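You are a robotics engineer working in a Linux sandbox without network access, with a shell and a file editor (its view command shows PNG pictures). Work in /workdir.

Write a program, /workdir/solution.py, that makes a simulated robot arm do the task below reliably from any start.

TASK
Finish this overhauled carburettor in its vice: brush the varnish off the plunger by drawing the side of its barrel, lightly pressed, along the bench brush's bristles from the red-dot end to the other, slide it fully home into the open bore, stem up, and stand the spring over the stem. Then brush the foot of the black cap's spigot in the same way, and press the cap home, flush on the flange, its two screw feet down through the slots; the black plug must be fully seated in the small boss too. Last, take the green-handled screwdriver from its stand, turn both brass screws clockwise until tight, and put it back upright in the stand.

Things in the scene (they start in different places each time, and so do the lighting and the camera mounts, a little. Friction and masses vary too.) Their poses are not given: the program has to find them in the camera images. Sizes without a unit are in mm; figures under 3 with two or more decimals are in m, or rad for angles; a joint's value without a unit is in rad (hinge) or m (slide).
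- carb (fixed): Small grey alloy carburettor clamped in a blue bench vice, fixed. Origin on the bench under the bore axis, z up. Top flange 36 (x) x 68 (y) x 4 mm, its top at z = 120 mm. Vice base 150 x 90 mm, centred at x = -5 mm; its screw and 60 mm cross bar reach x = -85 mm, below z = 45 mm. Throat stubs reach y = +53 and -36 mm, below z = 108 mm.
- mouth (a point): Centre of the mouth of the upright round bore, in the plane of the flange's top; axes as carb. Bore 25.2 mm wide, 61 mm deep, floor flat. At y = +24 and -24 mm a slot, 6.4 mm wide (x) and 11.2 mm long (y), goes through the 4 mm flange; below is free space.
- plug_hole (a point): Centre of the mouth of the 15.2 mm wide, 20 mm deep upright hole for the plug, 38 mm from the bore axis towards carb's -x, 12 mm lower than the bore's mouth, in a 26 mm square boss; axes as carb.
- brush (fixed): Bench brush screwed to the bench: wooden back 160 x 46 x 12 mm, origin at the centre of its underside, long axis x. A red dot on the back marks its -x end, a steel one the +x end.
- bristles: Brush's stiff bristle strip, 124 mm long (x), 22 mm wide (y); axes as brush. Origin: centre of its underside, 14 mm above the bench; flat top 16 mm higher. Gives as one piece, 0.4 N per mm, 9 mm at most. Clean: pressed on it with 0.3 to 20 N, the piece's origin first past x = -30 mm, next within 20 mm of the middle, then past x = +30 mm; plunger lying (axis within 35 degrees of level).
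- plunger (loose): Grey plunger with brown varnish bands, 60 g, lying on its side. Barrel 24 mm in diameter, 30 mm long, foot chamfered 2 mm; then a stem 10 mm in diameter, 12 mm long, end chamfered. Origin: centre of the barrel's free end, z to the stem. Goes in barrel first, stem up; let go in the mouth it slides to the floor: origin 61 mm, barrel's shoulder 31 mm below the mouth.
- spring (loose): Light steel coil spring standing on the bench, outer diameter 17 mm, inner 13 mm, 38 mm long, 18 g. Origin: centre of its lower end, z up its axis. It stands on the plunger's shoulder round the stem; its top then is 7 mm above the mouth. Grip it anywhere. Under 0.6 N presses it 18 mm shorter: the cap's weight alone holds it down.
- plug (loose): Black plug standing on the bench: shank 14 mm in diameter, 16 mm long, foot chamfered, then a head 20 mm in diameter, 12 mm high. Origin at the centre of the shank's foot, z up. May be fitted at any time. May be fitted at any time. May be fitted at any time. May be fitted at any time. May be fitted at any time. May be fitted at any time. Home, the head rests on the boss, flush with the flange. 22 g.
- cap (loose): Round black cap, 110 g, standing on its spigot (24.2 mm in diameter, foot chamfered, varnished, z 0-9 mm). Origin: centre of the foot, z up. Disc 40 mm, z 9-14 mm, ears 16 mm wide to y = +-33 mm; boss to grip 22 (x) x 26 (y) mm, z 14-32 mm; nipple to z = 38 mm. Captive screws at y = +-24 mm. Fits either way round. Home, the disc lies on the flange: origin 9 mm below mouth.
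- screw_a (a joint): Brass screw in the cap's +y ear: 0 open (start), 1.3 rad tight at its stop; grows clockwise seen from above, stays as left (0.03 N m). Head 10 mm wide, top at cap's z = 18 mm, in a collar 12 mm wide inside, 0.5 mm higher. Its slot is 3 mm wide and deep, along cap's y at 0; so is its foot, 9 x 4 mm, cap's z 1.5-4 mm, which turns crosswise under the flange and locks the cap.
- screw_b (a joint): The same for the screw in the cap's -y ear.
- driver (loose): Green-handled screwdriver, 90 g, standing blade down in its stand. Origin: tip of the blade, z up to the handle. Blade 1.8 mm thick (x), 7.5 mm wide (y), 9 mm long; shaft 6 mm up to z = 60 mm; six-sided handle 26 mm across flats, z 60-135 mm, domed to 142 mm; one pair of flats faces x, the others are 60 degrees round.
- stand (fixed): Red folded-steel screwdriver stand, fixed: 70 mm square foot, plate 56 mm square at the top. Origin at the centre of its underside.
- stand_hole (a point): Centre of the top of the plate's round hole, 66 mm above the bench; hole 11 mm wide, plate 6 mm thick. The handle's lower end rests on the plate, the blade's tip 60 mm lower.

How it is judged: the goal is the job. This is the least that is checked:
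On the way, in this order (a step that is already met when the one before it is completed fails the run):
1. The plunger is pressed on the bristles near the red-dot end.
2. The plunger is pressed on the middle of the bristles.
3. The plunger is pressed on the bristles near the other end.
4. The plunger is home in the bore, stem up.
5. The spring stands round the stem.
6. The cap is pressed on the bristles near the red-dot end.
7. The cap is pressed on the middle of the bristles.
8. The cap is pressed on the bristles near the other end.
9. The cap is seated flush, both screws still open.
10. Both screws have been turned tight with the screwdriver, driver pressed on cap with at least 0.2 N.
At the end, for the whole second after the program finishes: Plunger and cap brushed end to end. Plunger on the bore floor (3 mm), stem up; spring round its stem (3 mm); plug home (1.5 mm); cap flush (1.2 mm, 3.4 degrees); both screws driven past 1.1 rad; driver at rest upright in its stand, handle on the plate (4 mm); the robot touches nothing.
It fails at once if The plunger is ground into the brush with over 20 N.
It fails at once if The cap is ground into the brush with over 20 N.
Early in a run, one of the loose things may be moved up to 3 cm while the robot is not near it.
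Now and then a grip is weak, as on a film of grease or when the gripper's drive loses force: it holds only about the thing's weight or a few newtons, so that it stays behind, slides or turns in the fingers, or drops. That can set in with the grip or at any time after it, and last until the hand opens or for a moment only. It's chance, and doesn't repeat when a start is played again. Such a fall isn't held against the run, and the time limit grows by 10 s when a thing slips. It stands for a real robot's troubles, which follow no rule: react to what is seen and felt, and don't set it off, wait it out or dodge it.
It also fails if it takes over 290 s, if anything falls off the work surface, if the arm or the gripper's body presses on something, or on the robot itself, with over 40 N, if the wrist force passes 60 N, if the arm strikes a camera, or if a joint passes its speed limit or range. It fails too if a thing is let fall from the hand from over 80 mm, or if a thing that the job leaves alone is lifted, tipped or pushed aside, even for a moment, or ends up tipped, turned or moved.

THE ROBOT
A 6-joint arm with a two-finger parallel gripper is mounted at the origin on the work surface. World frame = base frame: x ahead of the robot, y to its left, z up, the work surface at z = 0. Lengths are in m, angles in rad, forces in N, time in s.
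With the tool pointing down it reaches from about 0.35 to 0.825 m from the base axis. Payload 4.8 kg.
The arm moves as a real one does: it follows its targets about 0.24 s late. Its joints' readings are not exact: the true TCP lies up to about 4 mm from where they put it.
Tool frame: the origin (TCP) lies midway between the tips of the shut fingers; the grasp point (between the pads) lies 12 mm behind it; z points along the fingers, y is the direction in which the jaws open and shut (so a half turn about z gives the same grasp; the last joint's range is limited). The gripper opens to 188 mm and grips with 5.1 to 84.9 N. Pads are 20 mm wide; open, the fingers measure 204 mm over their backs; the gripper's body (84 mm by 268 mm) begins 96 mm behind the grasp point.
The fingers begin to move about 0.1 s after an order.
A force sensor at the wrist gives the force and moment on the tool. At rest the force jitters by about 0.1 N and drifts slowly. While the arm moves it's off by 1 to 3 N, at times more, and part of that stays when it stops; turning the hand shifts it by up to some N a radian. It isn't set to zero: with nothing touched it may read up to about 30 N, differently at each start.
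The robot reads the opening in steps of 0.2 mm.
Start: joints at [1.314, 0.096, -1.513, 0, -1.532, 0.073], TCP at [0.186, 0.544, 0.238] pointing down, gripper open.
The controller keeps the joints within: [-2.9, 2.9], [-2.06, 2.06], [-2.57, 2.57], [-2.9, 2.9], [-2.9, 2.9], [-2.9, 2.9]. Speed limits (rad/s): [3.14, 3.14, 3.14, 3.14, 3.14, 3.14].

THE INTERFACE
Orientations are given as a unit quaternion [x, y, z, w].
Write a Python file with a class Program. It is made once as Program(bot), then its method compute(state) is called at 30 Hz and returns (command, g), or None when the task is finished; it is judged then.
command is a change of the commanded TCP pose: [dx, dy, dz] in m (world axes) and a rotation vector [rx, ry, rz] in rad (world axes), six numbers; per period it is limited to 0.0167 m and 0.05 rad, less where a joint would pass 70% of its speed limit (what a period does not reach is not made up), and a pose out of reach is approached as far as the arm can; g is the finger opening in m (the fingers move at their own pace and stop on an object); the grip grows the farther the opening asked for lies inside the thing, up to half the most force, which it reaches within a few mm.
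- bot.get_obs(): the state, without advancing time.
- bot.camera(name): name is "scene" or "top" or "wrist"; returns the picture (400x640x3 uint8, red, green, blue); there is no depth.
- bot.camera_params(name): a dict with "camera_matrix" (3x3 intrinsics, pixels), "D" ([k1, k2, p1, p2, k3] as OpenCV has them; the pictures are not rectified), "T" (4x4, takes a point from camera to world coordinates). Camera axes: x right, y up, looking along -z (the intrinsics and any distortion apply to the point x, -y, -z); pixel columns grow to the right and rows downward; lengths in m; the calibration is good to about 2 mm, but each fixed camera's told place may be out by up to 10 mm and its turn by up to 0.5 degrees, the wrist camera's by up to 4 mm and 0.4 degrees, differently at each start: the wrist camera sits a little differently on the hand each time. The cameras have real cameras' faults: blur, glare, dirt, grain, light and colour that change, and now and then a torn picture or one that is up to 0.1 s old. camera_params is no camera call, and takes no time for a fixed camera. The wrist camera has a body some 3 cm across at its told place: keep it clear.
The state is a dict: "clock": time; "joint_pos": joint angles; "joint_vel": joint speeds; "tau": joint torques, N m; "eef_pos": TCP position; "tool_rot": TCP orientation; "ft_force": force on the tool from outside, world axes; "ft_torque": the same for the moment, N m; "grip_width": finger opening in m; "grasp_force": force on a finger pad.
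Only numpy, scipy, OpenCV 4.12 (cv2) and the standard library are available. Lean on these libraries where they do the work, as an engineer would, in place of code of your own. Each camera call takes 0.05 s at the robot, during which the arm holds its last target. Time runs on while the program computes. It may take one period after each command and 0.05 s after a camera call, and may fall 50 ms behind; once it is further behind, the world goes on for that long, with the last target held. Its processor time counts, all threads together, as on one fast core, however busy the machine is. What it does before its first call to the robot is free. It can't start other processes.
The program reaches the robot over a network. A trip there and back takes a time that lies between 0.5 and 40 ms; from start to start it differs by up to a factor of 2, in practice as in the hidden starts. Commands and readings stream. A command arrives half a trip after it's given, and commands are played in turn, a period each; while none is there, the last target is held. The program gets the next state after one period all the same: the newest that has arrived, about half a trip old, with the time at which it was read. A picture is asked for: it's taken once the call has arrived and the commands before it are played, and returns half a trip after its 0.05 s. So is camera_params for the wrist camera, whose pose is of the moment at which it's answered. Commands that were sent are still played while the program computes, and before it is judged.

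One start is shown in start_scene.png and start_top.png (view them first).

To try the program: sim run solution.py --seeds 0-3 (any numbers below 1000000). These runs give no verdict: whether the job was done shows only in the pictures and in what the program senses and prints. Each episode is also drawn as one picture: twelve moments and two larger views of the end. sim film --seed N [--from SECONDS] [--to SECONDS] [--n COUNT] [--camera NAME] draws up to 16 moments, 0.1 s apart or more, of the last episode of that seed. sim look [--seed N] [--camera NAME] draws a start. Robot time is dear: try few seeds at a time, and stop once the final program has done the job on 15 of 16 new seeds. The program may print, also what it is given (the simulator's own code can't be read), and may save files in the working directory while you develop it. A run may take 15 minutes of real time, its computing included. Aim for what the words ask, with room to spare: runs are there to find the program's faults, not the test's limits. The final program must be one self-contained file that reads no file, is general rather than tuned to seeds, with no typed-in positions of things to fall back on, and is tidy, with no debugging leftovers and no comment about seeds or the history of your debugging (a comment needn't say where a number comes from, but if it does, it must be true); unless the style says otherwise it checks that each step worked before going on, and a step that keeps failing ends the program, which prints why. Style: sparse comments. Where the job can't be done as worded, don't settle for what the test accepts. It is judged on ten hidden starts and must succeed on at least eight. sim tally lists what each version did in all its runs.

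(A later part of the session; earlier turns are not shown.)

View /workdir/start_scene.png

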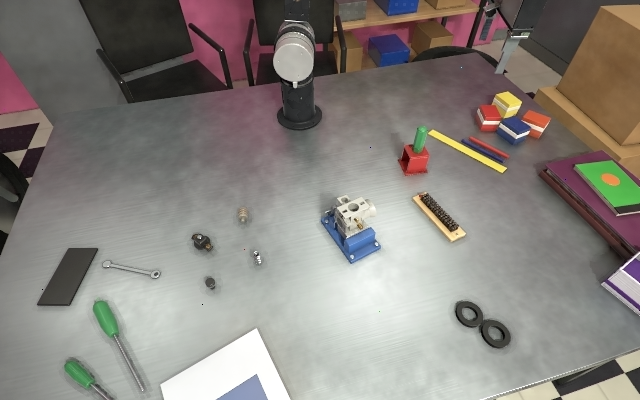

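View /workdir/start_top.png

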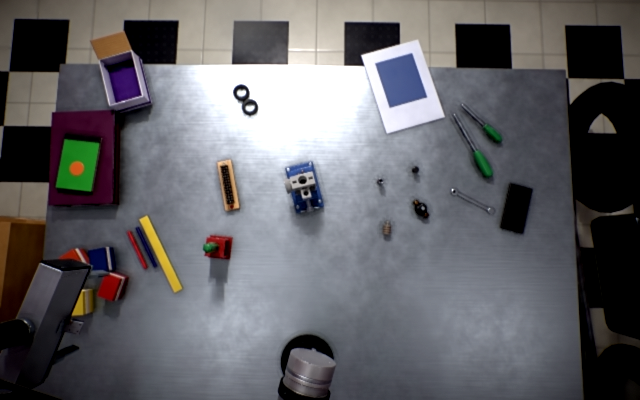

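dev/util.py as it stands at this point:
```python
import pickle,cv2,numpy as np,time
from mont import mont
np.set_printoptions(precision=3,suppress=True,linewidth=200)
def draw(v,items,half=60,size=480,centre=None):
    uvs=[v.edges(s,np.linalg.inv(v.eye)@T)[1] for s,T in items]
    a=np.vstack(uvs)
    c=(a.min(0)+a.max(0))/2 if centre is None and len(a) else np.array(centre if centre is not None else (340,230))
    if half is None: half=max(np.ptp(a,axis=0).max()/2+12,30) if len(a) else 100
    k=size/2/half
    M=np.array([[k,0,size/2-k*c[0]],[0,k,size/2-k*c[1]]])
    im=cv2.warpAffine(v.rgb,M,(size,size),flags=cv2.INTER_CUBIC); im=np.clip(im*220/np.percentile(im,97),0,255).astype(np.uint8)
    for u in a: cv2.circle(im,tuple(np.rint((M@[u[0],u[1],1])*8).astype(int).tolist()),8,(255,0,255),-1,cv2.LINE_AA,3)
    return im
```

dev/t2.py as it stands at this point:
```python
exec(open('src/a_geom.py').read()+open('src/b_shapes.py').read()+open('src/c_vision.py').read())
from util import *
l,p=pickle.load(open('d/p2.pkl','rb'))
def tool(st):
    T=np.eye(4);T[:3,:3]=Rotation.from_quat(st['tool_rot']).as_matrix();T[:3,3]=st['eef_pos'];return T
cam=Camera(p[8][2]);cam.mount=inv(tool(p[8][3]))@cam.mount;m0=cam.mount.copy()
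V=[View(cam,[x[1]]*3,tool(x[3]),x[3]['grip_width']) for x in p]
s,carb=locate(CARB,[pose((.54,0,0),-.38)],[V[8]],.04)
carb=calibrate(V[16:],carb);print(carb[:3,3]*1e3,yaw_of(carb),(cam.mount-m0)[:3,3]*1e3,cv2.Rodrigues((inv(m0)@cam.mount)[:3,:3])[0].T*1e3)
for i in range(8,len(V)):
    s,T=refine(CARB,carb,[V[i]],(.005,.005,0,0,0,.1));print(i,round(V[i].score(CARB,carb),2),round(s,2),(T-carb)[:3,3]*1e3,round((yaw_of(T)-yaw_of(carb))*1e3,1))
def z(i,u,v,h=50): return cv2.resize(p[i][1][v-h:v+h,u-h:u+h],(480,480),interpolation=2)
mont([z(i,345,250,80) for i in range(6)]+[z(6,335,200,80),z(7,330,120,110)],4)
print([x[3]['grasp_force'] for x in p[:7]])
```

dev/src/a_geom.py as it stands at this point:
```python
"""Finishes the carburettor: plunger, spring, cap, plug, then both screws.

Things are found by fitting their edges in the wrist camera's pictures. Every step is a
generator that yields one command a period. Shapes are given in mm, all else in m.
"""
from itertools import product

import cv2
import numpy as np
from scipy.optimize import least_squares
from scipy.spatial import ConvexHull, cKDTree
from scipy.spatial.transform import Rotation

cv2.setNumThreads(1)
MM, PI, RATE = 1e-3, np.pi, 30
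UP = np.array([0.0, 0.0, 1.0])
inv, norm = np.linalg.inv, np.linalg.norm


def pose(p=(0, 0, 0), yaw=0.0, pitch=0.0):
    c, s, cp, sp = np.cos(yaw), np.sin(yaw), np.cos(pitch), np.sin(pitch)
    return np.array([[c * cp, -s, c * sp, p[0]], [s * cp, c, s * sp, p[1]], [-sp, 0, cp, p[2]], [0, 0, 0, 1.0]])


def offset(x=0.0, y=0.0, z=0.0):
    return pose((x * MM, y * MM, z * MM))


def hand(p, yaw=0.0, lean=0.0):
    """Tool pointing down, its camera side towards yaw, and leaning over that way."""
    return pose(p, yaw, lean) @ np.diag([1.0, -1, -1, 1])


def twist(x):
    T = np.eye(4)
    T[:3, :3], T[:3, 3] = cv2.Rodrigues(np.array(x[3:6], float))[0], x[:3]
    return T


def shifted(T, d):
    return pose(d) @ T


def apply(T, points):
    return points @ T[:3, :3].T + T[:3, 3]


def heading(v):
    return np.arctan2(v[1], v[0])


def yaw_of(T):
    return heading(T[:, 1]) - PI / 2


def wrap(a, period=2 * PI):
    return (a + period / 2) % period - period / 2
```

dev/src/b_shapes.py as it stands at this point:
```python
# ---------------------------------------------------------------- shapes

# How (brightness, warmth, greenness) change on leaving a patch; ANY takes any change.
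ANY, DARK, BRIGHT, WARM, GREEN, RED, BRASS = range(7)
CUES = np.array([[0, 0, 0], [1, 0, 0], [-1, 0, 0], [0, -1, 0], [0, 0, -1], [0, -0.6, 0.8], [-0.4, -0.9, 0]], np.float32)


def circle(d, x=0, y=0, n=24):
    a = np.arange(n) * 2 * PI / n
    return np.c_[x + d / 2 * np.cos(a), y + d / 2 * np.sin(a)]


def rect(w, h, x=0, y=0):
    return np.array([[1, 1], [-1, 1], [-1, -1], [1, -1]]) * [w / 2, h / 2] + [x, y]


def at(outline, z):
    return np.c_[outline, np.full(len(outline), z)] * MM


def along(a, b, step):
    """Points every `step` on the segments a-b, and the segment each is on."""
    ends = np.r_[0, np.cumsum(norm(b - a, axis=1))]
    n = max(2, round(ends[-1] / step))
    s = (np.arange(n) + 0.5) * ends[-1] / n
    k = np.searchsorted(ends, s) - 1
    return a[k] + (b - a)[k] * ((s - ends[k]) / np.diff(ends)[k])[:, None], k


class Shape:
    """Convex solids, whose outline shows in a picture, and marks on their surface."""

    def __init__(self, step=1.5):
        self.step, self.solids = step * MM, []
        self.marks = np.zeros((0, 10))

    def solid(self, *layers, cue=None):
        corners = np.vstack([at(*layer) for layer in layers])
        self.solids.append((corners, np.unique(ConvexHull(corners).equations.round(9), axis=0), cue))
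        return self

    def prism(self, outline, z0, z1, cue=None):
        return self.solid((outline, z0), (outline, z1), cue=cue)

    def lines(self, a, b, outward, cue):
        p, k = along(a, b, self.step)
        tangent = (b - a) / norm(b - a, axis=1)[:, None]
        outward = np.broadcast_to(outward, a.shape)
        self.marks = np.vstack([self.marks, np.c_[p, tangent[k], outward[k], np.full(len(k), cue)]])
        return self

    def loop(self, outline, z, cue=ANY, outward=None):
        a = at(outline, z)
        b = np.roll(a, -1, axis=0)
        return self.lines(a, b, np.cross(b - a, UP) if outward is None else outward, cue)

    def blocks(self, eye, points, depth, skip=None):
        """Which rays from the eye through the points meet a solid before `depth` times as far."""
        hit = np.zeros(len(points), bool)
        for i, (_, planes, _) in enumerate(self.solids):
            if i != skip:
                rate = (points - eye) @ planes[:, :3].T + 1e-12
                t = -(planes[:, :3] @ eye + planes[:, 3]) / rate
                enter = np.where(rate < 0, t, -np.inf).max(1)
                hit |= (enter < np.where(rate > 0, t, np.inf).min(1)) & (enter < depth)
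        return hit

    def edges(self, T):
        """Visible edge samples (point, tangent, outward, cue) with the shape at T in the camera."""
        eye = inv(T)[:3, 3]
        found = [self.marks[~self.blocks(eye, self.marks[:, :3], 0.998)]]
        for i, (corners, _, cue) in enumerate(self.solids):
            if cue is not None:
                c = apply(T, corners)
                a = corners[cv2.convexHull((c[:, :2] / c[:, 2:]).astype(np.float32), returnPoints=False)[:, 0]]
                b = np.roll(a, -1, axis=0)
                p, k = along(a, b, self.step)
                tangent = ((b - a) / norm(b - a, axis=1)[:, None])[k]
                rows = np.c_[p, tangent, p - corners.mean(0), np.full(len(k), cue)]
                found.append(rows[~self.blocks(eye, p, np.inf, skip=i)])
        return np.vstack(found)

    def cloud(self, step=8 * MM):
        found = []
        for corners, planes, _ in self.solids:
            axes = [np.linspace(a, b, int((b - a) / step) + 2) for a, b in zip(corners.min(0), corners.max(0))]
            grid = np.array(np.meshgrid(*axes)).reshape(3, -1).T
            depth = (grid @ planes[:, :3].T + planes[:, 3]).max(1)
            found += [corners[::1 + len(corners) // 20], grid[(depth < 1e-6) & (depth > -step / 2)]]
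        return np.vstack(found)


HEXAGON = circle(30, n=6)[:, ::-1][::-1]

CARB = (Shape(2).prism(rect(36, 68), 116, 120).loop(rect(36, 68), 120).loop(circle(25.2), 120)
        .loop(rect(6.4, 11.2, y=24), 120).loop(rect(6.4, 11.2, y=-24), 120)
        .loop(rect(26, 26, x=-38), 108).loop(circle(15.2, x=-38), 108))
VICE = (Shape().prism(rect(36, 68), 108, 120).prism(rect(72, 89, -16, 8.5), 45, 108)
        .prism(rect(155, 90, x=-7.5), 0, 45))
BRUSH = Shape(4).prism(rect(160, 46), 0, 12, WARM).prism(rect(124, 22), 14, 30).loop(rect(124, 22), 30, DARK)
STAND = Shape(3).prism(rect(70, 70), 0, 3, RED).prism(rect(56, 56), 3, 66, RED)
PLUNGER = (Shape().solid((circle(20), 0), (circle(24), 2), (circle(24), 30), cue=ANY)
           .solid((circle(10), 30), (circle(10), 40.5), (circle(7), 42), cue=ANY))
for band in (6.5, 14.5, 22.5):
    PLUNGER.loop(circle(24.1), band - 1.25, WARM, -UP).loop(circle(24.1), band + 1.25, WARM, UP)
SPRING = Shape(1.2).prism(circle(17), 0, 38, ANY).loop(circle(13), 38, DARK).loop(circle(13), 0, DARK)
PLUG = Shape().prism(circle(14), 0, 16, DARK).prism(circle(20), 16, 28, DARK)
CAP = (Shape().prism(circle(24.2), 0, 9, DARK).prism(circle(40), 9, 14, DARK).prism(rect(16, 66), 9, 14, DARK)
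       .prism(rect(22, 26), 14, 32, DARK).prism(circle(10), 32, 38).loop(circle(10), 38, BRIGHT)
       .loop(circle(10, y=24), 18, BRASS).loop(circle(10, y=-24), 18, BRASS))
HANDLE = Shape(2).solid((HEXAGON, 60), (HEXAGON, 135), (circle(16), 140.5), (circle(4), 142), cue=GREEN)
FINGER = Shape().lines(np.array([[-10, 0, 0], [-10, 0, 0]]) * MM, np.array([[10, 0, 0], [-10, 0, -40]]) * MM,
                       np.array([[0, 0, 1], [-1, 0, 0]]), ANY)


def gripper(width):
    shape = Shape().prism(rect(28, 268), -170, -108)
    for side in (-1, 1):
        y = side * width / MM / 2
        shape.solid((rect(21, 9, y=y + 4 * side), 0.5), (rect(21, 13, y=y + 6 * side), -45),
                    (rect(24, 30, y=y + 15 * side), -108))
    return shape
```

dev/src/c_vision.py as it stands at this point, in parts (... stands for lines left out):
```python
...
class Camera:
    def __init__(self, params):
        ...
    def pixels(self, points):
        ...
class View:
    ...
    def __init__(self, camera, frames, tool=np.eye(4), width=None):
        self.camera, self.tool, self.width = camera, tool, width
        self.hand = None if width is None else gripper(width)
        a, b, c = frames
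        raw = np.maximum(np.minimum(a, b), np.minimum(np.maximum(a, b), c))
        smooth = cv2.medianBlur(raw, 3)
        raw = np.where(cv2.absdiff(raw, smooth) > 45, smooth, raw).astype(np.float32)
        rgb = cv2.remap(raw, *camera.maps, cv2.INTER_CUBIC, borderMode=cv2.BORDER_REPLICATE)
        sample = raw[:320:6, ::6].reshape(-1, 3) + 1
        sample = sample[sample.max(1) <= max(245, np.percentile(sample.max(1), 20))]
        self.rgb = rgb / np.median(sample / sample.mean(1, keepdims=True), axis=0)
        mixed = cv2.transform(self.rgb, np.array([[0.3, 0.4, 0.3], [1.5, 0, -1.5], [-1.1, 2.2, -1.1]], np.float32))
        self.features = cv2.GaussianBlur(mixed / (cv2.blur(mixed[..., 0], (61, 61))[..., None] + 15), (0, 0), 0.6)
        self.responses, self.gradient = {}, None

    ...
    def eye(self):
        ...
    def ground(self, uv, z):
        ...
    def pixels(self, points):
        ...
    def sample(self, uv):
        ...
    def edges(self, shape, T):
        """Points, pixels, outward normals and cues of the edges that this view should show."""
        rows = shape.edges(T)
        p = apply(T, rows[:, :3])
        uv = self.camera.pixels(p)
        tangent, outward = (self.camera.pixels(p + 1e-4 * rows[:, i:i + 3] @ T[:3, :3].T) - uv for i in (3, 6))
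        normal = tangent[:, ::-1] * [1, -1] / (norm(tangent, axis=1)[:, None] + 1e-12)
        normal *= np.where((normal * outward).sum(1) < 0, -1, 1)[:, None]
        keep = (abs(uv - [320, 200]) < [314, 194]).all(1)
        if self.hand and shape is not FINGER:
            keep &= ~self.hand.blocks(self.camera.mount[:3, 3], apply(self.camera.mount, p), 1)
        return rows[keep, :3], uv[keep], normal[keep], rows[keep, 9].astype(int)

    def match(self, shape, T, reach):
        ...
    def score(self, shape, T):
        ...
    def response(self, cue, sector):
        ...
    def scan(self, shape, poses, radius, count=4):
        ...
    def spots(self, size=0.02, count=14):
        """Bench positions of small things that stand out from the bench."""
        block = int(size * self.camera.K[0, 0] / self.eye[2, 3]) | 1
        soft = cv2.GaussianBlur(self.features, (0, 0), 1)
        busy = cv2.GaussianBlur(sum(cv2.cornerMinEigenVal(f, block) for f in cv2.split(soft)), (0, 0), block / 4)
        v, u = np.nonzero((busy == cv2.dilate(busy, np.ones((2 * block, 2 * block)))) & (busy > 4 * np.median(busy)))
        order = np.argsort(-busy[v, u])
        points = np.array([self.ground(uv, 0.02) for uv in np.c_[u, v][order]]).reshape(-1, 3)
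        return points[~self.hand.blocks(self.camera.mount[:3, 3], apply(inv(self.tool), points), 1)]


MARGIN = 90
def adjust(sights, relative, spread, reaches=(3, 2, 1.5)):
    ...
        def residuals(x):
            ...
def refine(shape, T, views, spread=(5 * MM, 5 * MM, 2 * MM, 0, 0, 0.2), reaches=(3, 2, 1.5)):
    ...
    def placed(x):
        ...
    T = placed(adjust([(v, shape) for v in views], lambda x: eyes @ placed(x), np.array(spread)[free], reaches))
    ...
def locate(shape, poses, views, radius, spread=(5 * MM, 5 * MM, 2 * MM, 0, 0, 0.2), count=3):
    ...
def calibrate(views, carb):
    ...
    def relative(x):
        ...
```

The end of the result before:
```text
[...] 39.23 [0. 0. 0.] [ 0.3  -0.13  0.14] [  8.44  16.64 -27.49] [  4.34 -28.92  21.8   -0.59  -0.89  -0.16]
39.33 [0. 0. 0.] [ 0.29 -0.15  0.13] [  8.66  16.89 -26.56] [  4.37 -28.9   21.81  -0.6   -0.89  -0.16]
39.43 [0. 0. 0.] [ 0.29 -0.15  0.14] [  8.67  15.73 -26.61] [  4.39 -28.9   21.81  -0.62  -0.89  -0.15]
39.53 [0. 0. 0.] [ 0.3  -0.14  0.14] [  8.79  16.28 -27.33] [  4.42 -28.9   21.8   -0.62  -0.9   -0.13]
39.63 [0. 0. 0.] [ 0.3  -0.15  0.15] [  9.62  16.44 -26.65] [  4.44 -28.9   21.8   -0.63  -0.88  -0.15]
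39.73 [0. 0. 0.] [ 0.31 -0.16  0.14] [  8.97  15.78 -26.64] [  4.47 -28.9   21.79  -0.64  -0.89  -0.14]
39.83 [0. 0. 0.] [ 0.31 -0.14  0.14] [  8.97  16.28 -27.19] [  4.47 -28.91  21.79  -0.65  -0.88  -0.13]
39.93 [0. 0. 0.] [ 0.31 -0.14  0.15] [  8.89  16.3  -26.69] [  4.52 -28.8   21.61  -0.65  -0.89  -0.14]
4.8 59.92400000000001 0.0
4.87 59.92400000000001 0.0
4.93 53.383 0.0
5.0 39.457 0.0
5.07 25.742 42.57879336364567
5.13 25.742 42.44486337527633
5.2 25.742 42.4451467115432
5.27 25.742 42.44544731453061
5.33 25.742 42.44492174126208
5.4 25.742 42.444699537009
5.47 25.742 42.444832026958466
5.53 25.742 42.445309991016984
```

```bash
cd /workdir/dev; cat > src/d_arm.py <<'E'
# ---------------------------------------------------------------- arm

SHOULDER, UPPER_ARM, FOREARM, HAND, ELBOW_SIDE, WRIST_SIDE = 0.2438, 0.3863, 0.5368, 0.3692, 0.0108, -0.0526
JOINT_RANGE = np.array([2.75, 1.9, 2.47, 2.75, 2.3, 2.75])
REACH = 0.3, 0.83


def spin(axis, angles):
    return Rotation.from_rotvec(np.outer(angles, np.eye(3)[axis])).as_matrix()


def forward(q):
    base = spin(2, q[:, 0])
    fore = base @ spin(1, q[:, 1] - q[:, 2]) @ spin(2, q[:, 3])
    T = np.tile(np.eye(4), (len(q), 1, 1))
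    T[:, :3, :3] = fore @ spin(1, -q[:, 4]) @ spin(2, q[:, 5] + PI)
    T[:, :3, 3] = (base @ [0, ELBOW_SIDE, SHOULDER] + base @ spin(1, q[:, 1]) @ (UPPER_ARM * UP)
                   + fore @ [0, WRIST_SIDE, FOREARM] + HAND * T[:, :3, 2])
    return T


def joints(T):
    """Elbow-up joint angles for tool poses; a pose out of reach gets angles out of range."""
    T = np.reshape(T, (-1, 4, 4))
    wrist = T[:, :3, 3] - HAND * T[:, :3, 2] - SHOULDER * UP
    q4 = np.zeros(len(T))
    for _ in range(8):
        ahead, side = -WRIST_SIDE * np.sin(q4), ELBOW_SIDE + WRIST_SIDE * np.cos(q4)
        radius = np.sqrt(np.maximum(wrist[:, 0] ** 2 + wrist[:, 1] ** 2 - side ** 2, 1e-6))
        q1, length = heading(wrist.T) - np.arctan2(side, radius), np.hypot(FOREARM, ahead)
        cosine = (radius ** 2 + wrist[:, 2] ** 2 - UPPER_ARM ** 2 - length ** 2) / (2 * UPPER_ARM * length)
        bend = np.arccos(np.clip(cosine, -1, 1))
        q2 = np.arctan2(radius, wrist[:, 2]) - np.arctan2(length * np.sin(bend), UPPER_ARM + length * np.cos(bend))
        q3 = np.arctan2(ahead, FOREARM) - bend
        M = (spin(2, q1) @ spin(1, q2 - q3)).transpose(0, 2, 1) @ T[:, :3, :3]
        q4 = np.arctan2(M[:, 1, 2], M[:, 0, 2])
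    q5 = -np.arccos(np.clip(M[:, 2, 2], -1, 1))
    q = np.c_[q1, q2, q3, q4, q5, np.arctan2(-M[:, 2, 1], M[:, 2, 0])]
    q[(bend < 0.35) | (q5 > -0.3)] = 9
    return q


def box(low, high):
    return np.array([low, high]) * MM


HAND_BOXES = [box((-42, -134, -200), (42, 134, -108)), box((50, -38, -225), (96, 8, -180)),
              box((-50, -50, -400), (50, 50, -200))]


def clearance(T, boxes, cloud):
    """Least distance from boxes fixed to the tool to the points and to the bench."""
    local = apply(inv(T), cloud)
    gaps = []
    for low, high in boxes:
        outside = np.maximum(np.maximum(low - local, local - high), 0)
        gaps += [norm(outside, axis=1).min(initial=1), T[2, 3] + np.minimum(T[2, :3] * low, T[2, :3] * high).sum()]
    return min(gaps)


def between(A, B):
    return np.r_[B[:3, 3] - A[:3, 3], cv2.Rodrigues(B[:3, :3] @ A[:3, :3].T)[0][:, 0]]


def moved(T, change):
    T = T.copy()
    T[:3, :3] = cv2.Rodrigues(change[3:])[0] @ T[:3, :3]
    T[:3, 3] += change[:3]
    return T


def ease(seconds):
    n = max(int(seconds * RATE), 8)
    return 0.5 - 0.5 * np.cos(np.arange(1, n + 1) * PI / n)


class Mishap(Exception):
    """A step did not work; it may be tried again."""


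class Arm:
    def __init__(self, bot):
        self.bot, self.state = bot, bot.get_obs()
        self.aim, self.opening = self.tool, self.state["grip_width"]
        self.camera = Camera(bot.camera_params("wrist"))
        self.camera.mount = inv(self.tool) @ self.camera.mount
        self.wrenches, self.obstacles = deque(maxlen=6), {}
        self.part = self.held = None

    def sense(self, state):
        self.state = state
        self.wrenches.append(np.r_[state["ft_force"], state["ft_torque"]])

    @property
    def tool(self):
        T = pose(self.state["eef_pos"])
        T[:3, :3] = Rotation.from_quat(self.state["tool_rot"]).as_matrix()
        return T

    def wrench(self, n=6):
        return np.mean(list(self.wrenches)[-n:], axis=0)

    def cloud(self, without=()):
        return np.vstack([np.zeros((0, 3))] + [c for name, c in self.obstacles.items() if name not in without])

    def step(self, T):
        if self.part and self.state["grip_width"] < self.part.width - 7 * MM:
            raise Mishap(f"the {self.part.name} has left the fingers")
        command, self.aim = between(self.aim, T), T
        yield command, self.opening

    def wait(self, seconds):
        for _ in range(round(seconds * RATE)):
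            yield from self.step(self.aim)

    def glide(self, goal, speed=0.15):
        start, change = self.aim, between(self.aim, goal)
        if abs(change).max() > 1e-5:
            for u in ease(max(norm(change[:3]) / speed, norm(change[3:]) / 0.85)):
                yield from self.step(moved(start, u * change))

    def rise(self, height, speed=0.15):
        yield from self.glide(shifted(self.aim, height * UP), speed)

    def rest(self):
        yield from self.wait(0.3)
        recent = deque(maxlen=4)
        for _ in range(RATE):
            recent.append(self.tool)
            if len(recent) == 4 and (abs(between(recent[0], recent[-1])) < [0.25 * MM] * 3 + [0.001] * 3).all():
                return
            yield from self.wait(1 / RATE)

    def settle(self, tolerance=0.4 * MM):
        """Wait in free space until the hand is where it is aimed, taking up any lasting offset."""
        goal = self.aim
        yield from self.rest()
        for i in range(1, 3 * RATE):
            error = between(goal, self.tool)
            if norm(error[:2]) < tolerance and abs(error[2]) < 2 * tolerance and norm(error[3:]) < 0.004:
                return
            if i % RATE == 0:
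                self.aim = moved(self.aim, 0.5 * error)
            yield from self.step(goal)

    def choose(self, options, costs=None):
        """Index of the cheapest option (a list of tool poses) that is in range and clear of things."""
        options = np.array(options)
        q = joints(options).reshape(len(options), -1, 6)
        margin = (JOINT_RANGE - abs(q)).min((1, 2))
        cost = abs(q[:, 0] - self.state["joint_pos"]).max(1) + 3 * np.maximum(0.25 - margin, 0)
        cost = cost + (0 if costs is None else np.array(costs))
        cloud, best = self.cloud(), (4 * MM, None)
        for i in np.argsort(cost):
            if margin[i] > 0 and abs(np.diff(q[i], axis=0)).max(initial=0) < 2.5:
                gap = min(clearance(T, HAND_BOXES, cloud) for T in options[i])
                if gap > 12 * MM:
                    return i
                best = max(best, (gap, i), key=lambda b: b[0])
        if best[1] is None:
            raise Mishap("no pose is in reach and clear of things")
        return best[1]

    def travel(self, goal):
        """Up, across in joint space and down, as low as the things on the bench allow."""
        half = self.opening / MM / 2 + 14
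        boxes = HAND_BOXES + [box((-12, -half, -108), (12, half, 0))]
        if self.part:
            corners = apply(self.held, np.vstack([s[0] for s in self.part.shape.solids]))
            boxes.append((corners.min(0), corners.max(0)))
        cloud, heights = self.cloud(), np.array([self.aim[2, 3], goal[2, 3]])

        def path(u):
            T = forward(q[0] + np.outer(u, q[1] - q[0]))
            T[:, 2, 3] = z[0] + u * (z[1] - z[0])
            return T

        for level in np.arange(heights.min(), 0.4, 0.02):
            z = np.maximum(heights, level)
            ends = [shifted(T, h * UP) for T, h in zip((self.aim, goal), z - heights)]
            q = joints(ends)
            if abs(q).max() < PI and all(clearance(T, boxes, cloud) > 14 * MM for T in path(np.linspace(0, 1, 14))):
                break
        else:
            raise Mishap("there is no clear path")
        probe = path(np.linspace(0, 1, 14))
        rates = 13 * np.array([between(a, b) for a, b in zip(probe, probe[1:])])
        seconds = max(norm(rates[:, :3], axis=1).max() / 0.26, norm(rates[:, 3:], axis=1).max() / 0.88,
                      abs(q[1] - q[0]).max() / 1.1, 0.5)
        yield from self.glide(ends[0])
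        for T in path(ease(seconds)):
            yield from self.step(T)
        yield from self.glide(goal)

    def press(self, depth, force, speed=10 * MM):
        """Go down by `depth` or until pushed back by `force`; returns the force that is left at rest."""
        zero, start = self.wrench(), self.aim
        for travelled in np.linspace(0, depth, int(depth / speed * RATE) + 2)[1:]:
            yield from self.step(shifted(start, -travelled * UP))
            if (self.wrench(2) - zero)[2] > force:
                spare = self.tool[2, 3] - self.aim[2, 3] - force / STIFFNESS
                yield from self.step(shifted(self.aim, max(spare, 0) * UP))
                break
        yield from self.wait(0.5)
        return (self.wrench() - zero)[2]

    def fingers(self, opening):
        self.opening = opening
        yield from self.wait(0.3 + abs(self.state["grip_width"] - opening) / 0.24)

    def release(self):
        self.part = None
        yield from self.fingers(self.state["grip_width"] + 14 * MM)

    def look(self):
        yield from self.rest()
        before = self.tool
        frames = [self.bot.camera("wrist") for _ in range(3)]
        self.sense(self.bot.get_obs())
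        view = View(self.camera, frames, moved(before, between(before, self.tool) / 2), self.state["grip_width"])
        view.load = self.part and (self.part.shape, self.held)
        return view

    def look_at(self, point, height, yaw=None):
        """Look from straight above the point, with the hand turned as near to `yaw` as it can be."""
        turns = np.arange(-PI, PI, PI / 12)
        yaw = yaw_of(self.aim) if yaw is None else yaw
        poses = [hand((point[0], point[1], height), yaw + t) for t in turns]
        yield from self.travel(poses[self.choose([[T] for T in poses], 3 * abs(turns))])
        return (yield from self.look())


STIFFNESS = 4000


E
cat > src/e_task.py <<'E'
# ---------------------------------------------------------------- task

@dataclass
class Part:
    name: str
    shape: Shape
    width: float
    grip_height: float
    least_score: float
    lying: tuple = None  # axis height, pitch, and grip height when it lies on its side
    place: np.ndarray = None

    def poses(self, p, lying):
        """How it may rest on the bench round the point p."""
        if lying:
            height, pitch, middle = self.lying
            return [pose((p[0], p[1], height * MM), a, pitch) @ offset(z=-middle) for a in np.arange(0, 2 * PI, PI / 16)]
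        return [pose((p[0], p[1], 0), a) for a in (np.arange(0, PI, PI / 16) if self.shape is CAP else [0])]


def is_lying(T):
    return T[2, 2] < 0.5


def middle(shape, T):
    return apply(T, np.vstack([s[0] for s in shape.solids]).mean(0))


def colour_patches(view, colour, z):
    """Bench positions within reach of patches of a colour, the largest first."""
    r, g, b = cv2.split(cv2.GaussianBlur(view.rgb, (0, 0), 1.2))
    total = r + g + b + 20
    mask = {"blue": (b - r > 0.13 * total) & (b > g),
            "green": (g - np.maximum(r, b) > 0.06 * total),
            "tan": (r - b > 0.07 * total) & (r - g > 0.3 * (g - b)) & (g - b > 0.3 * (r - g))}[colour]
    mask = cv2.morphologyEx(mask.astype(np.uint8), cv2.MORPH_CLOSE, np.ones((11, 11)))
    _, _, stats, centres = cv2.connectedComponentsWithStats(mask)
    points = [(s[4], view.ground(c, z)) for s, c in zip(stats[1:], centres[1:]) if s[4] > 25]
    return [p for _, p in sorted(points, key=lambda a: -a[0]) if REACH[0] < norm(p[:2]) < REACH[1]]


def redness(view, points):
    return view.sample(view.pixels(points)[None])[0] @ -CUES[RED]


def slot_angle(view, screw):
    """How far the screw has turned clockwise, from the dark line across its head."""
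    angles = np.arange(-0.9, PI - 0.9, 0.02)
    grid = np.array(list(product((-0.5, 0, 0.5), (-3.5, -2.75, -2, 2, 2.75, 3.5), (-0.5,)))) * MM
    points = np.vstack([apply(screw @ pose(yaw=-a), grid) for a in angles])
    light = view.sample(view.pixels(points).reshape(len(angles), -1, 2))[..., 0].mean(1)
    weight = np.maximum(np.median(light) - light, 0) ** 2
    return wrap(np.angle(weight @ np.exp(2j * angles)) / 2 - 0.65, PI) + 0.65


class Job(Arm):
    def __init__(self, bot):
        super().__init__(bot)
        self.plunger = Part("plunger", PLUNGER, 24 * MM, 19, 0.3, (12, PI / 2, 19))
        self.spring = Part("spring", SPRING, 17 * MM, 27, 0.25, (8.5, PI / 2, 32))
        self.cap = Part("cap", CAP, 22 * MM, 19, 0.35)
        self.plug = Part("plug", PLUG, 20 * MM, 18.5, 0.4, (9.5, 1.4, 20))
        self.driver = Part("driver", DRIVER, 26 * MM, 65, 0.4, (13, PI / 2, 85))
        self.carb = self.brush = self.stand = None
        self.surveys = []

    def run(self):
        steps = [("finding the fixtures", self.find_fixtures), ("finding the parts", self.find_parts),
                 ("the plunger", self.fit_plunger), ("the spring", self.fit_spring), ("the cap", self.fit_cap),
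                 ("the plug", self.fit_plug), ("the screws", self.tighten_screws)]
        for name, step in steps:
            for _ in range(4):
                try:
                    yield from step()
                    break
                except Mishap as why:
                    print(f"{self.state['clock']:.0f} s, {name}: {why}")
                    return
            else:
                print(f"Stopped: {name} keeps failing.")
                return
        print(f"Done after {self.state['clock']:.0f} s.")

    # ---- finding things

    def fixed_view(self, name):
        return View(Camera(self.bot.camera_params(name)), [self.bot.camera(name) for _ in range(3)])

    def find_fixture(self, shape, colour, z, yaws, height):
        for camera in ("scene", "top"):
            for p in colour_patches(self.scene if camera == "scene" else self.fixed_view(camera), colour, z)[:3]:
                view = yield from self.look_at(p, height, heading(p))
                score, T = locate(shape, [pose((p[0], p[1], 0), a) for a in yaws], [view], 0.055)
                note("fixture", colour, score, T, p)
                if score > 0.42:
                    return T, view
        raise Mishap(f"the {colour} fixture is not to be seen")

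    def find_fixtures(self):
        self.scene = self.fixed_view("scene")
        stand, stand_view = yield from self.find_fixture(STAND, "green", 0.105, np.arange(0, PI / 2, 0.1), 0.2)
        self.aim = self.tool
        brush, brush_view = yield from self.find_fixture(BRUSH, "tan", 0.012, np.arange(0, PI, 0.07), 0.2)
        carb, view = yield from self.find_fixture(CARB, "blue", 0.02, np.arange(0, 2 * PI, 0.1), 0.22)
        self.obstacles.update(vice=apply(carb, VICE.cloud()), stand=apply(stand, STAND.cloud()),
                              brush=apply(brush, BRUSH.cloud()), driver=apply(stand @ offset(z=6), DRIVER.cloud()))
        views, yaw = [view], yaw_of(self.aim)
        for turn, height in ((1.4, 0.145), (0, 0.14), (-1.5, 0.145)):
            views.append((yield from self.look_at(carb[:3, 3], height, yaw + turn)))
        self.carb = calibrate(views, carb)
        note("calib", [v.score(CARB, self.carb) for v in views], self.carb, self.camera.mount)
        if np.mean([v.score(CARB, self.carb) for v in views]) < 0.45:
            raise Mishap("the views of the carburettor disagree")
        self.stand = refine(STAND, stand, [stand_view], reaches=(5, 3, 2))[1]
        self.driver.place = self.stand @ offset(z=6)
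        brush = refine(BRUSH, brush, [brush_view], (5 * MM, 5 * MM, 0.3 * MM, 0, 0, 0.1), (5, 3, 2))[1]
        dots = [redness(brush_view, apply(brush, at(circle(4, x=x, n=8), 12))).mean() for x in (-71, 71)]
        note("dots", dots, brush)
        self.brush = brush @ pose(yaw=0 if dots[0] > dots[1] else PI)
        self.brush_view = brush_view

    def free_spots(self, view):
        points = view.spots()
        keep = (abs(norm(points[:, :2], axis=1) - np.mean(REACH)) < np.ptp(REACH) / 2)
        for shape, T in ((VICE, self.carb), (BRUSH, self.brush), (STAND, self.stand)):
            keep &= ~shape.blocks(apply(inv(T), view.eye[:3, 3]), apply(inv(T), points), 1.1)
        return points[keep & (cKDTree(self.cloud(self.loose)[:, :2]).query(points[:, :2])[0] > 12 * MM)]

    loose = ("plunger", "spring", "cap", "plug", "driver")

    def candidates(self, part, view, spots, lying):
        fits = [f for p in spots for f in view.scan(part.shape, part.poses(p, lying), 0.022, 1)]
        fits = [refine(part.shape, T, [view]) for _, T in sorted(fits, key=lambda f: -f[0])[:3]]
        return sorted(fits, key=lambda f: -f[0])

    def find_parts(self):
        spots = self.free_spots(self.scene)
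        gaps = norm(spots[:, None] - spots, axis=2)
        lone = spots[(gaps < 0.055).sum(1) == 1]
        note("spots", lone)
        near = norm(lone[:, None] - lone, axis=2) < 0.2
        centre = lone[near[near.sum(1).argmax()]].mean(0)
        view = yield from self.look_at(centre, 0.19, heading(centre))
        spots = self.free_spots(view)
        for part in (self.cap, self.plunger, self.plug, self.spring):
            fits = self.candidates(part, view, spots, part is self.plunger)
            note("survey", part.name, [f[0] for f in fits], fits[0][1])
            self.remember(part, fits[0][1])
            spots = spots[norm((spots - middle(part.shape, part.place))[:, :2], axis=1) > 0.04]

    def remember(self, part, T):
        part.place = T
        self.obstacles[part.name] = apply(T, part.shape.cloud())

    # ---- handling

    def grasps(self, part, T):
        """Pairs of the part's pose and the tool's pose on it."""
        if is_lying(T):
            height, _, along_axis = part.lying
            G = hand(((height - 9.5) * MM, 0, along_axis * MM), 0, -PI / 4)
            return [(T, G @ pose(yaw=a)) for a in (0, PI)]
        G = hand((0, 0, part.grip_height * MM), 0, -PI / 4 if part is self.plunger else 0)
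        turns = {"cap": [PI / 2, -PI / 2], "driver": PI / 6 + np.arange(6) * PI / 3}.get(part.name)
        if turns is None:
            return [(T @ pose(yaw=a), G) for a in np.arange(0, 2 * PI, PI / 12)]
        return [(T, pose(yaw=a) @ G) for a in turns]

    def best_grasp(self, part, T):
        options = self.grasps(part, T)
        others, half = self.cloud([part.name]), part.width / MM / 2 + 22
        jaws = [box((-10, -half, -100), (10, half, -12))]
        costs = [5 * (clearance(T @ G, jaws, others) < 3 * MM) + 2 * (G[0, 0] < 0 and is_lying(T))
                 + 0.5 * abs(wrap(yaw_of(T @ G) - heading(T[:, 3]))) for T, G in options]
        return options[self.choose([[T @ G] for T, G in options], costs)]

    def measure(self, part):
        """The part's pose from two close views."""
        self.opening = 0.07
        lying, centre = is_lying(part.place), middle(part.shape, part.place)
        height = self.obstacles[part.name][:, 2].max() + 0.022
        yaw = yaw_of(np.matmul(*self.best_grasp(part, part.place)))
        aside = 1.1 if wrap(yaw_of(self.aim) - heading(self.aim[:, 3])) > wrap(yaw - heading(centre)) else -1.1
        views = [(yield from self.look_at(centre, height, yaw + aside))]
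        if part is self.driver and not lying:
            poses = [part.place @ pose(yaw=a) for a in np.arange(0, PI / 3, PI / 21)]
        else:
            poses = part.poses(centre, lying)
        score, T = locate(part.shape, poses, views, 0.042)
        note("first", part.name, score, T)
        if score < 0.8 * part.least_score:
            raise Mishap(f"the {part.name} is not where it was seen")
        self.remember(part, T)
        yaw = yaw_of(np.matmul(*self.best_grasp(part, T)))
        if abs(wrap(yaw - yaw_of(self.aim))) < 0.7:
            yaw = yaw_of(self.aim) - aside
        views.append((yield from self.look_at(middle(part.shape, T), height, yaw)))
        score, T = locate(part.shape, [T], views, 0.006)
        note("second", part.name, score, T, show=[(v, part.shape, T) for v in views])
        if score < part.least_score:
            raise Mishap(f"the two views of the {part.name} disagree")
        self.remember(part, T)
        return T

    def pick(self, part):
        T, G = self.best_grasp(part, (yield from self.measure(part)))
        goal = T @ G
        self.opening = part.width + 20 * MM
        above = self.obstacles[part.name][:, 2].max() + 0.022 - goal[2, 3]
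        yield from self.travel(shifted(goal, above * UP))
        yield from self.glide(shifted(goal, 4 * MM * UP), 0.08)
        yield from self.settle(0.6 * MM)
        yield from self.press(4 * MM, 5, 15 * MM)
        yield from self.fingers(part.width - 8 * MM)
        self.held = inv(G)
        self.held[[0, 2], 3] = (inv(self.tool) @ T)[[0, 2], 3]
        note("grip", part.name, self.state["grip_width"], self.state["grasp_force"], self.held[:3, 3] - inv(G)[:3, 3])
        if abs(self.state["grip_width"] - part.width) > 3 * MM:
            yield from self.release()
            raise Mishap(f"the fingers missed the {part.name}")
        self.part = part
        del self.obstacles[part.name]
        self.source = self.aim

    def check_hold(self):
        """Make sure that the part still sits in the fingers as it did."""
        view = yield from self.look()
        shape, expected = self.part.shape, view.tool @ self.held
        local = View.__new__(View)
        local.__dict__ = dict(view.__dict__, tool=np.eye(4))
        score, T = refine(shape, self.held, [local], (2 * MM, 0.3 * MM, 0.3 * MM, 0, 0.02, 0))
        note("hold", self.part.name, view.score(shape, expected), score, (T - self.held)[:3, 3], self.state["grip_width"],
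             self.state["grasp_force"], show=[(view, shape, expected)])
        return view

    def scrub(self, part, contact, yaws):
        """Draw the part along the bristles; `contact` is the pose, in the part, of the spot that rubs."""
        tool, depth = inv(self.held @ contact), 4.5
        options = [[self.brush @ offset(x, 0, 30 - depth) @ pose(yaw=a) @ tool for x in (-51, 0, 51)] for a in yaws]
        start, _, end = options[self.choose(options, 3 * abs(np.sin(np.array(yaws))))]
        yield from self.travel(shifted(start, 25 * MM * UP))
        yield from self.check_hold()
        yield from self.glide(shifted(start, (depth + 4) * MM * UP))
        yield from self.settle(1.5 * MM)
        yield from self.wait(0.2)
        zero = self.wrench()
        force = yield from self.press((depth + 4) * MM, 4)
        for _ in range(3):
            note("brush", force, self.tool[2, 3] - start[2, 3])
            if 1.2 < force < 2.7:
                break
            yield from self.rise(np.clip((force - 1.8) / 0.4, -2.5, 2.5) * MM, 10 * MM)
            yield from self.wait(0.6)
            force = (self.wrench() - zero)[2]
        else:
            raise Mishap("the bristles cannot be felt")
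        yield from self.glide(shifted(end, (self.aim[2, 3] - start[2, 3]) * UP), 0.04)
        yield from self.wait(0.6)
        pressed = self.wrench()
        yield from self.rise(25 * MM, 0.04)
        yield from self.check_hold()
        note("brushed", (pressed - self.wrench())[2])
        if (pressed - self.wrench())[2] < 0.5:
            raise Mishap("the stroke ended off the bristles")

    def insert(self, home, entry, stop, yaws, seat=False):
        """Lower the part's origin from `entry` above its home to `stop` above it, feeling for the hole."""
        options = [home @ pose(yaw=a) @ inv(self.held) for a in yaws]
        costs = [0.7 * abs(wrap(yaw_of(T) - heading(T[:, 3]))) for T in options]
        goal = options[self.choose([[shifted(T, h * UP) for h in (entry + 0.03, stop)] for T in options], costs)]
        yield from self.travel(shifted(goal, (entry + 0.025) * UP))
        view = yield from self.check_hold()
        score, carb = refine(CARB, self.carb, [view], (2 * MM, 2 * MM, 0.7 * MM, 0, 0, 0))
        note("carb", score, (carb - self.carb)[:3, 3], show=[(view, CARB, carb)])
        if goal[2, 2] > -0.9 and score > 0.4:
            goal = shifted(goal, (carb - self.carb)[:3, 3])
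        for nudge in NUDGES:
            yield from self.glide(shifted(goal @ offset(*nudge), (entry + 3 * MM) * UP), 0.05)
            yield from self.settle()
            force = yield from self.press(entry + 3 * MM - stop + seat * 3 * MM, 8, (10 + 10 * (entry - stop > 0.02)) * MM)
            left = self.tool[2, 3] - goal[2, 3] - stop - (goal @ offset(*nudge) - goal)[2, 3]
            note("insert", self.part.name, force, left, (self.tool - goal)[:2, 3])
            if left < 1.5 * MM:
                yield from self.release()
                return
        raise Mishap(f"the {self.part.name} does not go in")

    def inspect(self, part, home, count=2):
        yield from self.rise(20 * MM)
        self.opening = 0.09
        views, yaw = [], yaw_of(self.aim)
        turn = -1.3 * np.sign(wrap(yaw - heading(home[:, 3])))
        for k in range(count):
            views.append((yield from self.look_at(home[:3, 3], self.carb[2, 3] + 0.17, yaw + k * turn)))
        score, T = refine(part.shape, home, views, (2 * MM, 2 * MM, 3 * MM, 0, 0, 0.05))
        note("inspect", part.name, score, (T - home)[:3, 3], wrap(yaw_of(T) - yaw_of(home)), show=[(v, part.shape, T) for v in views])
        return T

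    # ---- the steps

    def fit_plunger(self):
        yield from self.pick(self.plunger)
        yield from self.scrub(self.plunger, pose((12 * MM, 0, 15 * MM), 0, -PI / 2), ROUND)
        home = self.carb @ offset(z=59)
        yield from self.insert(home, 61 * MM, 52 * MM, ROUND)
        yield from self.inspect(self.plunger, home, 1)

    def fit_spring(self):
        yield from self.pick(self.spring)
        home = self.carb @ offset(z=89)
        yield from self.insert(home, 31 * MM, 6 * MM, ROUND)
        yield from self.inspect(self.spring, home)

    def fit_cap(self):
        yield from self.pick(self.cap)
        yield from self.scrub(self.cap, np.eye(4), [0, PI, PI / 2, -PI / 2])
        home = self.carb @ offset(z=111)
        yield from self.insert(home, 17 * MM, 0, [0, PI], True)
        self.remember(self.cap, (yield from self.inspect(self.cap, home)))

    def fit_plug(self):
        yield from self.pick(self.plug)
        home = self.carb @ offset(x=-38, z=92)
        yield from self.insert(home, 16 * MM, 0, [0, PI], True)
        yield from self.inspect(self.plug, home, 1)

    def blade_turn(self, view):
        scores = [view.score(BLADE, view.tool @ self.held @ pose(yaw=a)) for a in (0, PI / 3, -PI / 3)]
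        note("blade", scores, show=[(view, BLADE, view.tool @ self.held @ pose(yaw=a)) for a in (0, PI / 3, -PI / 3)])
        return (0, PI / 3, -PI / 3)[np.argmax(scores)]

    def turn_screw(self, screw, angle):
        tool = inv(self.held)
        options = [[screw @ pose(yaw=flip - a) @ tool for a in (angle, 0.8, 1.7)] for flip in (0, PI)]
        goal = options[self.choose(options)][0]
        yield from self.travel(shifted(goal, 32 * MM * UP))
        yield from self.check_hold()
        across = (screw @ pose(yaw=-angle))[:3, 0]
        for nudge in (0, 0.9, -0.9, 1.8, -1.8):
            yield from self.glide(shifted(goal, 2.5 * MM * UP + nudge * MM * across), 0.05)
            yield from self.settle(0.3 * MM)
            force = yield from self.press(9 * MM, 3, 6 * MM)
            depth = goal[2, 3] - self.tool[2, 3]
            note("slot", nudge, force, depth, (self.tool - goal)[:2, 3])
            if depth > 1.6 * MM:
                break
        else:
            raise Mishap("the blade does not find the slot")
        zero, start, turned = self.wrench(), self.aim, 0
        axis = pose((self.aim @ self.held)[:3, 3])
        trace = []
        while turned < 1.8 - angle and (self.wrench(2) - zero)[5] < 0.15:
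            turned += (0.6 if turned < 1.25 - angle else 0.25) / RATE
            yield from self.step(axis @ pose(yaw=-turned) @ inv(axis) @ start)
            trace.append(np.r_[turned, wrap(yaw_of(start) - yaw_of(self.tool)), (self.wrench(2) - zero)[[0, 1, 2, 5]]])
        note("turn", np.array(trace)[::-6][::-1].round(2).tolist())
        turned = wrap(yaw_of(start) - yaw_of(self.tool)) - 0.06
        yield from self.glide(axis @ pose(yaw=-turned) @ inv(axis) @ start)
        yield from self.wait(0.2)
        yield from self.rise(34 * MM, 0.06)

    def tighten_screws(self):
        self.remember(self.driver, self.driver.place)
        yield from self.pick(self.driver)
        yield from self.rise(72 * MM, 0.08)
        view = yield from self.check_hold()
        yield from self.glide(self.aim @ offset(x=8))
        view = yield from self.look()
        self.held = self.held @ pose(yaw=self.blade_turn(view))
        for y in (24, -24):
            screw = self.cap.place @ offset(y=y, z=18)
            yield from self.turn_screw(screw, 0)
            yield from self.glide(self.aim @ offset(x=-25))
            view = yield from self.look()
            note("angle", slot_angle(view, screw), show=[(view, CAP, self.cap.place)])
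        yield from self.travel(shifted(self.source, 80 * MM * UP))
        yield from self.check_hold()
        yield from self.glide(shifted(self.source, 63 * MM * UP))
        yield from self.settle()
        force = yield from self.press(10 * MM, 4)
        force = yield from self.press(47 * MM, 5, 40 * MM)
        force = yield from self.press(8 * MM, 3)
        note("stand", force, (self.tool - self.source)[:3, 3])
        yield from self.release()
        yield from self.rise(0.1)
        view = yield from self.look()
        note("back", *refine(DRIVER, self.driver.place, [view]))


ROUND = np.arange(-PI, PI, PI / 12)
NUDGES = [(0, 0), (1.5, 0), (-1.5, 0), (0, 1.5), (0, -1.5)]


class Program:
    def __init__(self, bot):
        self.job = Job(bot)
        self.steps = self.job.run()

    def compute(self, state):
        self.job.sense(state)
        return next(self.steps, None)
E
python3 - <<'E'
import re
s=open('src/a_geom.py').read()
s=s.replace("from itertools","from collections import deque\nfrom dataclasses import dataclass\nfrom itertools");open('src/a_geom.py','w').write(s)
s=open('src/b_shapes.py').read()
s=re.sub(r"HANDLE = .*\n","""DRIVER = (Shape(2).solid((HEXAGON, 60), (HEXAGON, 135), (circle(16), 140.5), (circle(4), 142), cue=GREEN)
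          .prism(circle(6, n=8), 0, 60))
BLADE = (Shape(0.5).prism(rect(1.8, 7.5), 0, 9, NOT_RED).prism(circle(6), 9, 60).prism(HEXAGON * 1.03, 60, 135))
""",s)
s=s.replace("RED, BRASS = range(7)","RED, NOT_RED, BRASS = range(8)").replace("[0, -0.6, 0.8], ","[0, -0.6, 0.8], [0, 0.6, -0.8], ")
open('src/b_shapes.py','w').write(s)
s=open('src/c_vision.py').read()
s=s.replace("self.responses, self.gradient = {}, None","self.responses, self.gradient, self.load = {}, None, None")
s=s.replace("""        return rows[keep, :3]""","""        if self.load and shape is CARB:
            to_load = inv(self.load[1]) @ self.camera.mount
            keep &= ~self.load[0].blocks(to_load[:3, 3], apply(to_load, p), 1)
        return rows[keep, :3]""")
s=s.replace("""        return points[~self.hand""","""        if self.hand is None:
            return points
        return points[~self.hand""")
open('src/c_vision.py','w').write(s)
E
cat > hook.py <<'E'

# ---- dev recording
import pickle,os,time,zlib
np.set_printoptions(precision=2,suppress=True,linewidth=220)
REC=dict(views=[],show=[],log=[],notes=[])
_vi=View.__init__
def _init(s,camera,frames,*a):
    _vi(s,camera,frames,*a); s.idx=len(REC['views']); REC['views'].append((frames,s.tool,s.width,camera.mount.copy(),camera.K,CLK[0]))
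View.__init__=_init
CLK=[0]
def fmt(a):
    if isinstance(a,np.ndarray) and a.shape==(4,4): return '<%s y%.3f z%.2f>'%(a[:3,3]*1e3,yaw_of(a),a[2,2])
    if isinstance(a,np.ndarray): return str(a*1e3).replace('\n','')
    if isinstance(a,list): return '['+' '.join(map(fmt,a))+']'
    if isinstance(a,(float,np.floating)): return '%.3g'%a
    return str(a)
def note(*a,show=()):
    line='%.1f v%d '%(CLK[0],len(REC['views'])-1)+' '.join(map(fmt,a)); REC['notes'].append(line)
    for v,s,T in show: REC['show'].append((v.idx,[k for k,x in globals().items() if x is s][0],T,'%.0f %s'%(CLK[0],a[0]),v.camera.mount.copy()))
import builtins
def print(*a):
    builtins.print(*a); REC['notes'].append('** '+' '.join(map(str,a)))
_P=Program
class Program(_P):
    def __init__(s,bot):
        REC['params']={n:bot.camera_params(n) for n in ('scene','top','wrist')}
        s.key='%04x'%(zlib.crc32(REC['params']['top']['T'].tobytes())&0xffff); builtins.print('key',s.key)
        super().__init__(bot)
    def compute(s,st):
        CLK[0]=st['clock']; REC['log'].append((st,s.job.aim))
        try: o=super().compute(st)
        except Exception:
            import traceback; print(traceback.format_exc()); o=None
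        if st['clock']>289 and o is not None: print('TIMEOUT'); o=None
        if o is None or len(REC['log'])%60==0: open('/workdir/dev/d/%s.txt'%s.key,'w').write('\n'.join(REC['notes'])+'\n')
        if o is None: pickle.dump(REC,open('/workdir/dev/d/%s.pkl'%s.key,'wb'))
        return o
E
cat > build.sh <<'E'
cd /workdir/dev; cat src/*.py > all.py; cat all.py hook.py > run.py
E
cat > load.py <<'E'
exec(open('/workdir/dev/all.py').read())
from util import *
import glob,os,sys
def note(*a,**k): pass
class Rec:
    def __init__(s,key):
        s.r=pickle.load(open('/workdir/dev/d/%s.pkl'%key,'rb')); s.cams={n:Camera(p) for n,p in s.r['params'].items()}
        s.mount=s.r['views'][-1][3]; s.cams['wrist'].mount=s.mount
    def view(s,i):
        f,tool,w,m,K,t=s.r['views'][i]
        cam=[c for c in s.cams.values() if np.allclose(c.K,K)][0]
        return View(cam,f,tool,w)
E
cat > show.py <<'E'
from load import *
r=Rec(sys.argv[1]); ims=[];lab=[]
for i,n,T,l,m in r.r['show']:
    if len(sys.argv)>2 and not any(a in l for a in sys.argv[2:]): continue
    ims.append(draw(r.view(i),[(globals()[n],T)],None,300)); lab.append('v%d %s'%(i,l))
mont(ims,min(6,len(ims)),labels=lab)
E
sh build.sh; cat > t3.py <<'E'
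from load import *
l,p=pickle.load(open('d/p1.pkl','rb'))
Q=np.array([s[0]['joint_pos'] for s in l[::10]]);print(abs(joints(forward(Q))-Q).max(), abs(forward(Q)[:,:3,3]-[s[0]['eef_pos'] for s in l[::10]]).max())
for f in sorted(glob.glob('d/p0*')):
    d=pickle.load(open(f,'rb'));v=View(Camera(d['scene'][1]),[d['scene'][0]]*3)
    print([[tuple((q[:2]*100).round().astype(int).tolist()) for q in colour_patches(v,c,z)[:3]] for c,z in (('green',.105),('tan',.012),('blue',.02))])
E
python3 t3.py
```

```text
9.50350909079134e-14 0.00017260718558406718
[[(35, 33), (-17, -40), (-17, -51)], [(-52, 55), (57, 27), (31, 45)], [(57, -2), (-36, 49), (28, 67)]]
[[(37, 26)], [(-51, 57), (57, 24), (30, 44)], [(56, 5), (-29, 44), (30, 64)]]
[[(34, 31)], [(-49, 54), (57, 27), (35, 48)], [(56, -2), (-32, 48), (29, 65)]]
[[(37, 27)], [(-48, 54), (53, 25), (29, 43)], [(54, -2), (-30, 45), (30, 64)]]
[[(36, 30)], [(55, 25), (27, 44), (32, 34)], [(59, 0), (-34, 48), (28, 65)]]
[[(-15, -48), (33, 32), (-37, -58)], [(-29, 44), (54, 24), (30, 43)], [(58, 3), (-32, 46), (29, 64)]]
[[(37, 27)], [(-51, 54), (58, 25), (32, 31)], [(58, -1), (-32, 46), (28, 67)]]
[[(37, 30)], [(-50, 54), (55, 27), (35, 48)], [(57, 4), (-33, 47), (29, 66)]]
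[[(36, 29)], [(-52, 63), (59, 24), (19, 67)], [(56, 5), (-27, 45), (32, 63)]]
[[(33, 30)], [(-52, 55), (57, 27), (-58, -50)], [(58, -1), (-32, 47), (28, 66)]]
[[(36, 33)], [(-46, 50), (57, 25), (36, 47)], [(61, -2), (-31, 48), (30, 66)]]
[[(38, 29)], [(-51, 56), (54, 26), (15, 68)], [(-34, 46), (54, -1), (29, 64)]]
[[(39, 31)], [(-49, 56), (57, 23), (33, 44)], [(56, 4), (-28, 46), (31, 63)]]
[[(38, 32)], [(-53, 61), (54, 27), (29, 38)], [(59, 3), (-31, 46), (30, 64)]]
[[(35, 31), (-37, -51), (-64, -50)], [(-52, 55), (57, 26), (31, 44)], [(58, 0), (-32, 46), (28, 66)]]
[[(36, 32)], [(-51, 59), (58, 23), (35, 45)], [(58, 2), (-31, 45), (29, 65)]]
```

```bash
cd /workdir/dev; python3 - <<'E'
s=open('src/e_task.py').read()
s=s.replace("if REACH[0] < norm(p[:2]) < REACH[1]]","if in_reach(p)]")
s=s.replace("keep = (abs(norm(points[:, :2], axis=1) - np.mean(REACH)) < np.ptp(REACH) / 2)","keep = in_reach(points)")
s=s.replace("def is_lying(T):",'''def in_reach(p):
    return (p[..., 0] > 0.15) & (abs(norm(p[..., :2], axis=-1) - np.mean(REACH)) < np.ptp(REACH) / 2)


def is_lying(T):''')
open('src/e_task.py','w').write(s)
E
cat > go.sh <<'E'
cd /workdir; sh dev/build.sh; sim run dev/run.py --seeds $1 > dev/out.txt 2>&1; grep -v drawn dev/out.txt
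if [ -n "$2" ]; then for k in $(grep -o 'key ....' dev/out.txt | cut -c5-); do echo == $k; cat dev/d/$k.txt; done; fi
E
time sh go.sh 0 v
```

```text
seed 0: ran (17.61 s, 0.72 s of it while the program computed)
  peaks (forces smoothed over 0.04 s; joint_speed as a share of its limit): {'wrist_N': 3.66, 'joint_speed': 0.45}
  printed:
    key 26f6
    16 s, finding the fixtures: the views of the carburettor disagree
1 run
== 26f6
1.9 v1 fixture green 0.798 <[365.32 315.05   0.93] y1.079 z1.00> [346.56 331.86 105.  ]
3.7 v2 fixture tan 0.757 <[568.64 276.84  -0.64] y0.118 z1.00> [573.34 273.87  12.  ]
5.9 v3 fixture blue 0.729 <[539.73  -8.67   3.45] y-0.381 z1.00> [571.45 -22.99  20.  ]
16.0 v6 calib [0.725 0.431 0.256 0.323] <[540.32  -9.92  -0.48] y-0.378 z1.00> <[  71.59  -14.72 -197.85] y1.562 z0.97>
** 16 s, finding the fixtures: the views of the carburettor disagree

real	0m17.500s
user	0m0.044s
sys	0m0.003s
```

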